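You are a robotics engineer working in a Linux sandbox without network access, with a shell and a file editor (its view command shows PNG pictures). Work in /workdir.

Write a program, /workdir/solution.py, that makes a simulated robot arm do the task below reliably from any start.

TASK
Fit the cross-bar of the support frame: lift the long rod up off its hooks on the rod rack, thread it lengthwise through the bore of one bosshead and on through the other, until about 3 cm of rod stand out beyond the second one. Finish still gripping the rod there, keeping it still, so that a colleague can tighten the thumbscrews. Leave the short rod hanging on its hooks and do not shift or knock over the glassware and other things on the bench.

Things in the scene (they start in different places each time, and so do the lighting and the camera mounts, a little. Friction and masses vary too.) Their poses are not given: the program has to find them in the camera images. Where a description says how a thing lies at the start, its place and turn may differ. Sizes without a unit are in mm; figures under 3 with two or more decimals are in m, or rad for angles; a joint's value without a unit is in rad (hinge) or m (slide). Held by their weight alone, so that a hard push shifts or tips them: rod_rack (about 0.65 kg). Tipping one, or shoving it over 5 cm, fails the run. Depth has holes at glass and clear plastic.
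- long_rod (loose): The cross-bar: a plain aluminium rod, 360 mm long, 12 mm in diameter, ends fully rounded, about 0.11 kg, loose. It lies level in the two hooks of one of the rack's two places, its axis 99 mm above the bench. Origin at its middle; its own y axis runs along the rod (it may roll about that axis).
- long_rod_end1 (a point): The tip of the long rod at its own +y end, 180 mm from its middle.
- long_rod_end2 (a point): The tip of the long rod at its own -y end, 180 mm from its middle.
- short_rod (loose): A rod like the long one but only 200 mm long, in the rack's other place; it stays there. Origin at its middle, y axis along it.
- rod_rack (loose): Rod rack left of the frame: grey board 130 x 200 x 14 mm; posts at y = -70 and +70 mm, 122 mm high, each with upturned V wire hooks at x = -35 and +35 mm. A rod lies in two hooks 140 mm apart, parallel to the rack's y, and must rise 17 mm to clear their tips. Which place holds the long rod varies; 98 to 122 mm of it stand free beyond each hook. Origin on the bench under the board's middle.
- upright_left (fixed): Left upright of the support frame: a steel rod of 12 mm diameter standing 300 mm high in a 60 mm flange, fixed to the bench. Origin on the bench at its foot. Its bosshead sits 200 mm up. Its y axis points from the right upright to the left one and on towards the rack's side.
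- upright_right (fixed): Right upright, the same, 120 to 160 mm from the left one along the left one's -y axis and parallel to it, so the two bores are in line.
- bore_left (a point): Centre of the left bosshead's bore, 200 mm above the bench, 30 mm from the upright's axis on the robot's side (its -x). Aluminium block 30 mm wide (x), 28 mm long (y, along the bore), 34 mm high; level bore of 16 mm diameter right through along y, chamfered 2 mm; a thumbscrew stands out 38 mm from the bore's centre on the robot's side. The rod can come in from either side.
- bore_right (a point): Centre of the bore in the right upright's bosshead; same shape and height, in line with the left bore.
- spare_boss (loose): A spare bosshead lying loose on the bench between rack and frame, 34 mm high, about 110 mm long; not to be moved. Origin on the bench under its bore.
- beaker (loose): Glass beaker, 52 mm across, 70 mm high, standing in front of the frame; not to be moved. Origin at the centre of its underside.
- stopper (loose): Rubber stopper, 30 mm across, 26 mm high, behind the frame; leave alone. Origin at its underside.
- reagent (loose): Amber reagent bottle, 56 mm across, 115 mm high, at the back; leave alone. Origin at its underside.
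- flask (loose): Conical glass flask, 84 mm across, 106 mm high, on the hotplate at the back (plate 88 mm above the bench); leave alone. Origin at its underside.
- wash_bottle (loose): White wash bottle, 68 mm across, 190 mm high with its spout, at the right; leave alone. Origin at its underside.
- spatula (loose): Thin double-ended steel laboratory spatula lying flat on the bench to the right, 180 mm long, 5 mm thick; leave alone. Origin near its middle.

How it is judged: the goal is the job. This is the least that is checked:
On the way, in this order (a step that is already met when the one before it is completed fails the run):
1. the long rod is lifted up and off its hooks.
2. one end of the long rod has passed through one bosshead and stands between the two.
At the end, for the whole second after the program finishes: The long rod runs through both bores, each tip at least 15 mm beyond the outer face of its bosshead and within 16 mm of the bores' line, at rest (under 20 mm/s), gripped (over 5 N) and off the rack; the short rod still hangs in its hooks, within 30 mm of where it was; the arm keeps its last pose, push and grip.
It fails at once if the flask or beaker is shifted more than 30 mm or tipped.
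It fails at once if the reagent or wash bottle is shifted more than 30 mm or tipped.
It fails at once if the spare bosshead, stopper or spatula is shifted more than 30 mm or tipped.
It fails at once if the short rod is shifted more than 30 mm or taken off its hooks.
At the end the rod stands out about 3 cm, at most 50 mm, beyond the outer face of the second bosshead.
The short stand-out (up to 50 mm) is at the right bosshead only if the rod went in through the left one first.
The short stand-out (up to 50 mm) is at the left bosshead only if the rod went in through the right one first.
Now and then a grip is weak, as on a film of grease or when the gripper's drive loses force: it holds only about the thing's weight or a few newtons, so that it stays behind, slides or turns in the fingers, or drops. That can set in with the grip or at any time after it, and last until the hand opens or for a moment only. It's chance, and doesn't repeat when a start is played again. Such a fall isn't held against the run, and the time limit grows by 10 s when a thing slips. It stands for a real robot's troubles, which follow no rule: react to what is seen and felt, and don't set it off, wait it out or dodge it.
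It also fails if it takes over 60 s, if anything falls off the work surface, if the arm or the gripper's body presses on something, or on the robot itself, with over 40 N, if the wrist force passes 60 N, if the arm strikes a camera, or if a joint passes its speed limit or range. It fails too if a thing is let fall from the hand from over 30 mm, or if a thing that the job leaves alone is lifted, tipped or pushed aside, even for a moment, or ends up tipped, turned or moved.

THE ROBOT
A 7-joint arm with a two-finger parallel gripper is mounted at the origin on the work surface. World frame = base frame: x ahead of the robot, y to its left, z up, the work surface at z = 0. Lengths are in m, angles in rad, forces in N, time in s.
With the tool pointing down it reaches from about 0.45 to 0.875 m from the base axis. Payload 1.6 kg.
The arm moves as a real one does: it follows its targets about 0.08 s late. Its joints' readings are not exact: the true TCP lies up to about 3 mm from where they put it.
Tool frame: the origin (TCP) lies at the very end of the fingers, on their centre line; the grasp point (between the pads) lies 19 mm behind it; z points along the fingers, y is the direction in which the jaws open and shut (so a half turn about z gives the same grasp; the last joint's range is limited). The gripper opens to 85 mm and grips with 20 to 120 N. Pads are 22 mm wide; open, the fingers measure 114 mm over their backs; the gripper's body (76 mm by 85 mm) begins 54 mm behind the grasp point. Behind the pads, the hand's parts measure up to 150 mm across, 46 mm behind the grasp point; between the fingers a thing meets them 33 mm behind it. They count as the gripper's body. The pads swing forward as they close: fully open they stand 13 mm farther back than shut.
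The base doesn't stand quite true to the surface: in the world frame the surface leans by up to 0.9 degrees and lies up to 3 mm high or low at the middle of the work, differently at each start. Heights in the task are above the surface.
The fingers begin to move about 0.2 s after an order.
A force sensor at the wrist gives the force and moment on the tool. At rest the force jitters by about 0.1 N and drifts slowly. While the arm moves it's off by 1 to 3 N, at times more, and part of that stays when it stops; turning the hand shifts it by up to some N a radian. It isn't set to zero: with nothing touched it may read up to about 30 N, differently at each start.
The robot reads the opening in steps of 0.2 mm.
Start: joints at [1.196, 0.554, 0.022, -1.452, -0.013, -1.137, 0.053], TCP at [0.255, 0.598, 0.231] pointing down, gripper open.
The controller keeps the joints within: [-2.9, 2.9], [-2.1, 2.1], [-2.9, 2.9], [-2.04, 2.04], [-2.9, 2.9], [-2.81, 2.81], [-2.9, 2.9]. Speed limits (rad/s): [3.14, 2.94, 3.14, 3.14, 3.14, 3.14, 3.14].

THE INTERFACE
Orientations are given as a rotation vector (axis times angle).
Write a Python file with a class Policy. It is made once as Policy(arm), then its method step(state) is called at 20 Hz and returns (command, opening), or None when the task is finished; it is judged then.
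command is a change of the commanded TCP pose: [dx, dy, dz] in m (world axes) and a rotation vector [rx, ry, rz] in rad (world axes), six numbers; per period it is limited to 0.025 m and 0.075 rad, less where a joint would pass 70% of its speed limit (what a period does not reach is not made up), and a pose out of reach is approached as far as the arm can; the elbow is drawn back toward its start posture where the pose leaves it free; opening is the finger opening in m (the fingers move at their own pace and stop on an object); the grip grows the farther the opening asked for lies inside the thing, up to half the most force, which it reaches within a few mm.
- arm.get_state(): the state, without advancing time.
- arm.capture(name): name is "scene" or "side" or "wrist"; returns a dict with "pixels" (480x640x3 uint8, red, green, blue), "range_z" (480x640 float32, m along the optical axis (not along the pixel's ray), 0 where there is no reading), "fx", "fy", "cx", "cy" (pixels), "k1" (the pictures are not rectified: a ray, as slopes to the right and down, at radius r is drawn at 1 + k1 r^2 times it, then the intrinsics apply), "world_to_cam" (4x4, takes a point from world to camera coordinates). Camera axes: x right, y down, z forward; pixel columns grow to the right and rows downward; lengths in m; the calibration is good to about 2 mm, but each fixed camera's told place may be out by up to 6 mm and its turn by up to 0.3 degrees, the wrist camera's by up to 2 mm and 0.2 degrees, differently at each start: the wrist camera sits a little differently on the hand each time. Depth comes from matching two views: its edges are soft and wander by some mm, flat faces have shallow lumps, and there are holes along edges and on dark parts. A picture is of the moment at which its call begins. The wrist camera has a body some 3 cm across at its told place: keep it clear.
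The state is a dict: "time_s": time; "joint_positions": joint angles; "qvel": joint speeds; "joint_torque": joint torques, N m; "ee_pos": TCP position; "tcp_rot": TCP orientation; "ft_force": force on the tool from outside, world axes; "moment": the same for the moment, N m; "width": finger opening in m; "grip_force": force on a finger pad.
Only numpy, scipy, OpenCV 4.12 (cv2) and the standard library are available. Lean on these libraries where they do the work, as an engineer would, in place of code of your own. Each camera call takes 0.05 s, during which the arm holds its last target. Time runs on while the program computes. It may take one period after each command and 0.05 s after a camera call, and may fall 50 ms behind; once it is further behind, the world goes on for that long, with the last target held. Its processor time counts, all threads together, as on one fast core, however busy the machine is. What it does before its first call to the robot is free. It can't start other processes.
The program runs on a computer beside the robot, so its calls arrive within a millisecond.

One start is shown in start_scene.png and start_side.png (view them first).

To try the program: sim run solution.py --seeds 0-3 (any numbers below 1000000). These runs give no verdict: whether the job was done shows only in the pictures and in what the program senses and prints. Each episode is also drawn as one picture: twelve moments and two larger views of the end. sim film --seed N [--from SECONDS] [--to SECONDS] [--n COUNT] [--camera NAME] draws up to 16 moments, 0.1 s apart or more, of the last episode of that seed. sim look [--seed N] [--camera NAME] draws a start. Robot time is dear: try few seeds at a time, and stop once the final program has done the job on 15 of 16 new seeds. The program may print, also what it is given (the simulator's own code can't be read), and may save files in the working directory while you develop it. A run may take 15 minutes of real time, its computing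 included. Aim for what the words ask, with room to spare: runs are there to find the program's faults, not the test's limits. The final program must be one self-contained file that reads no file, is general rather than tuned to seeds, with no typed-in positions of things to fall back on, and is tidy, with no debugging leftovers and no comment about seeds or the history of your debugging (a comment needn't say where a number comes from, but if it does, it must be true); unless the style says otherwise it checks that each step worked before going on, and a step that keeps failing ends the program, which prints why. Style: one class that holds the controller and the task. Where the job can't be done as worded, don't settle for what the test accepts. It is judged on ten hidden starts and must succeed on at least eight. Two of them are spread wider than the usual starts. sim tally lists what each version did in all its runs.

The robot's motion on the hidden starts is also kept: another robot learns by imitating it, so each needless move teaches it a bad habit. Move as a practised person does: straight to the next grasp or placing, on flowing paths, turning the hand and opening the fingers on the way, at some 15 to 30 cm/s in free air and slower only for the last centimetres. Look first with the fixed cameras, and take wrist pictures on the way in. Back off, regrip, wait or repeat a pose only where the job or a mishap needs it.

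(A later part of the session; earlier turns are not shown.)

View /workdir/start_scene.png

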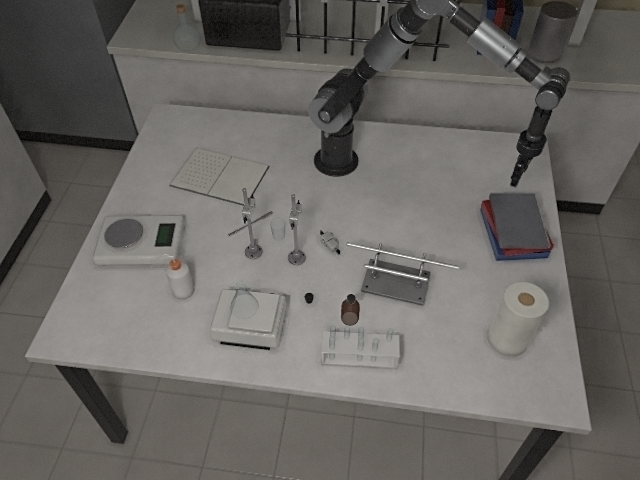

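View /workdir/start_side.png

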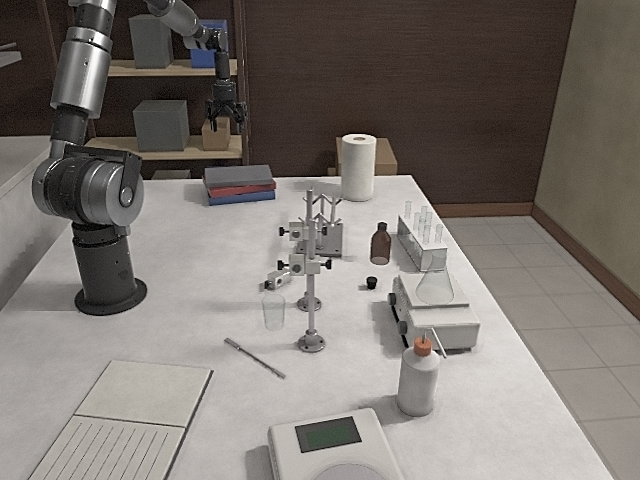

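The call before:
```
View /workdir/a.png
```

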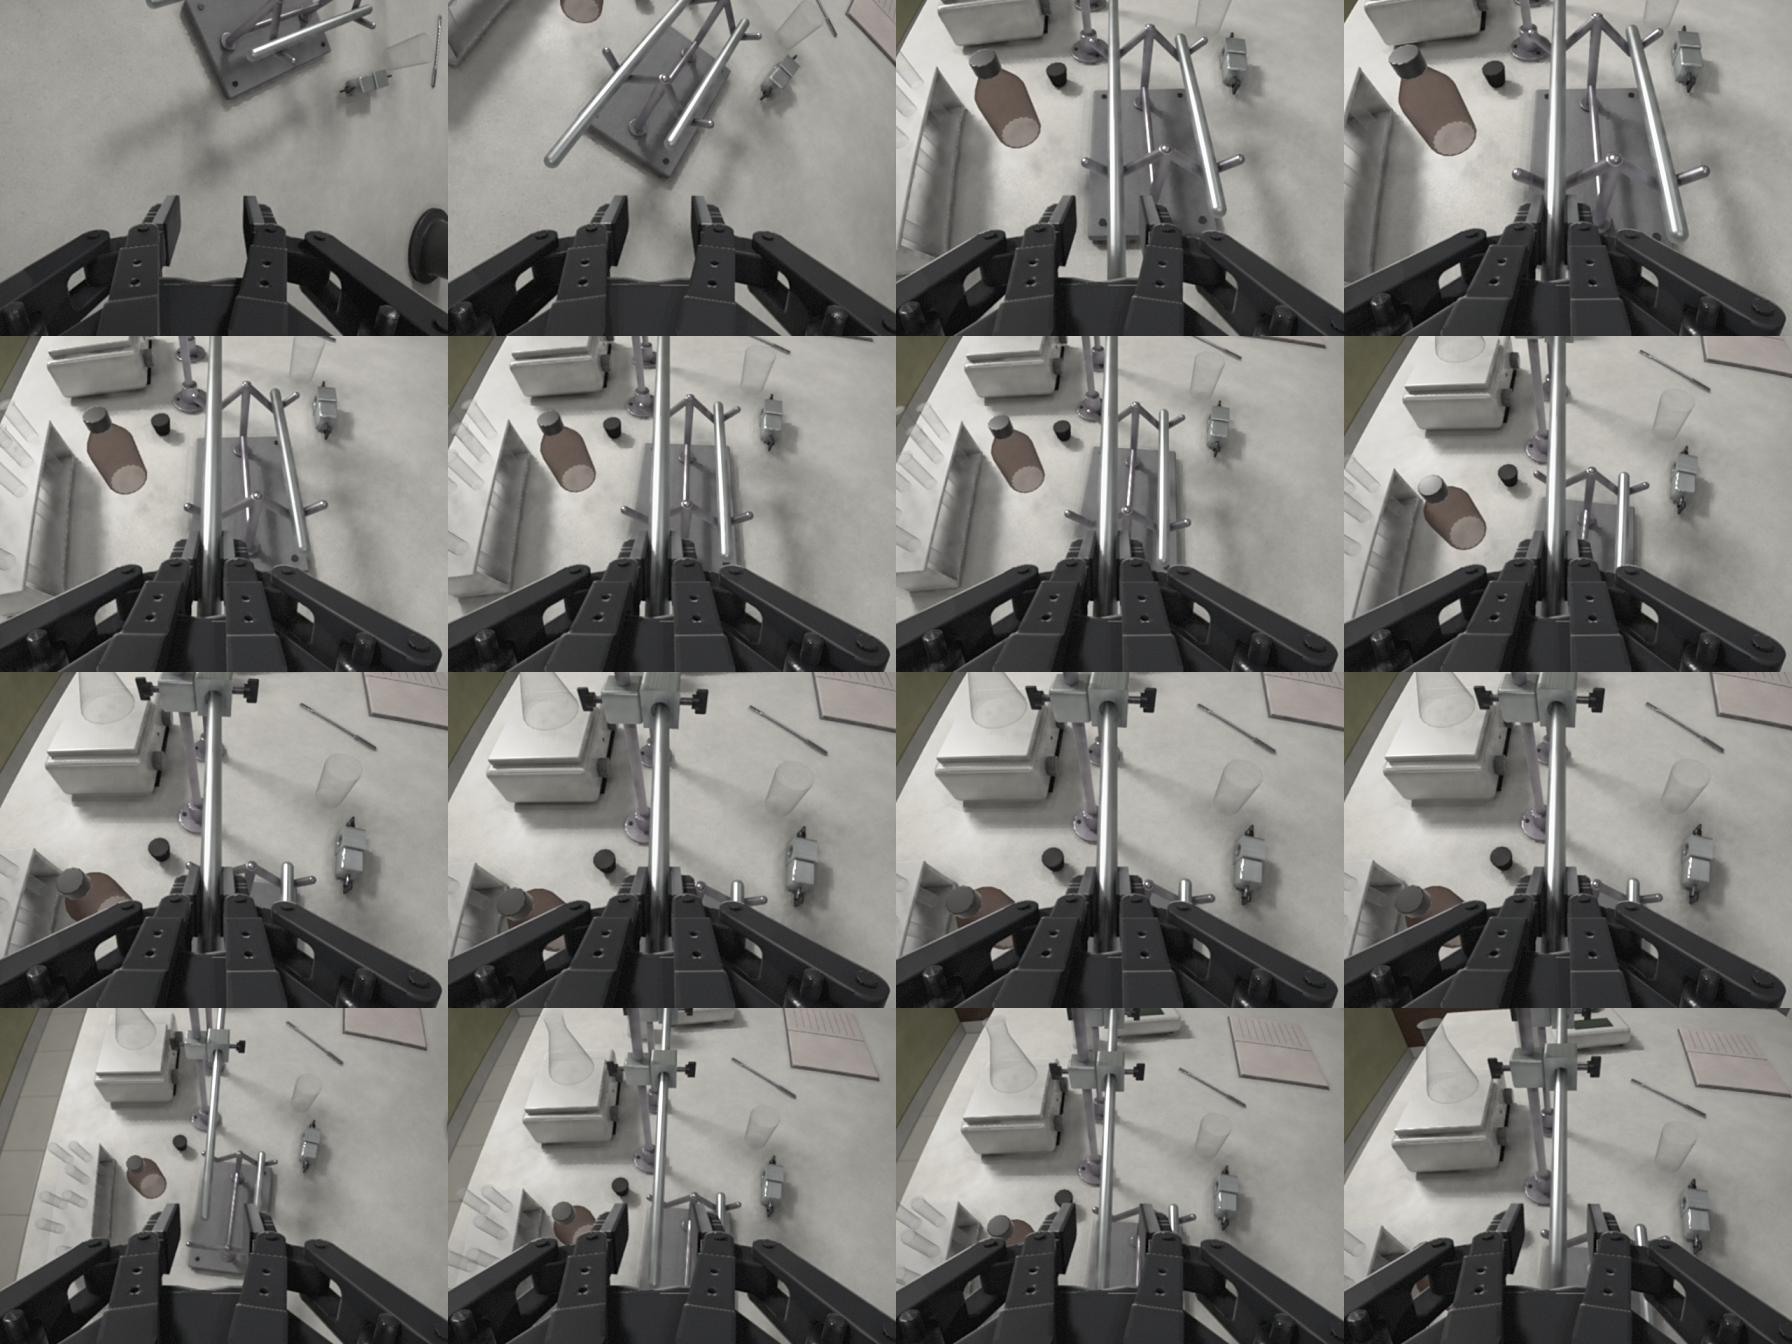

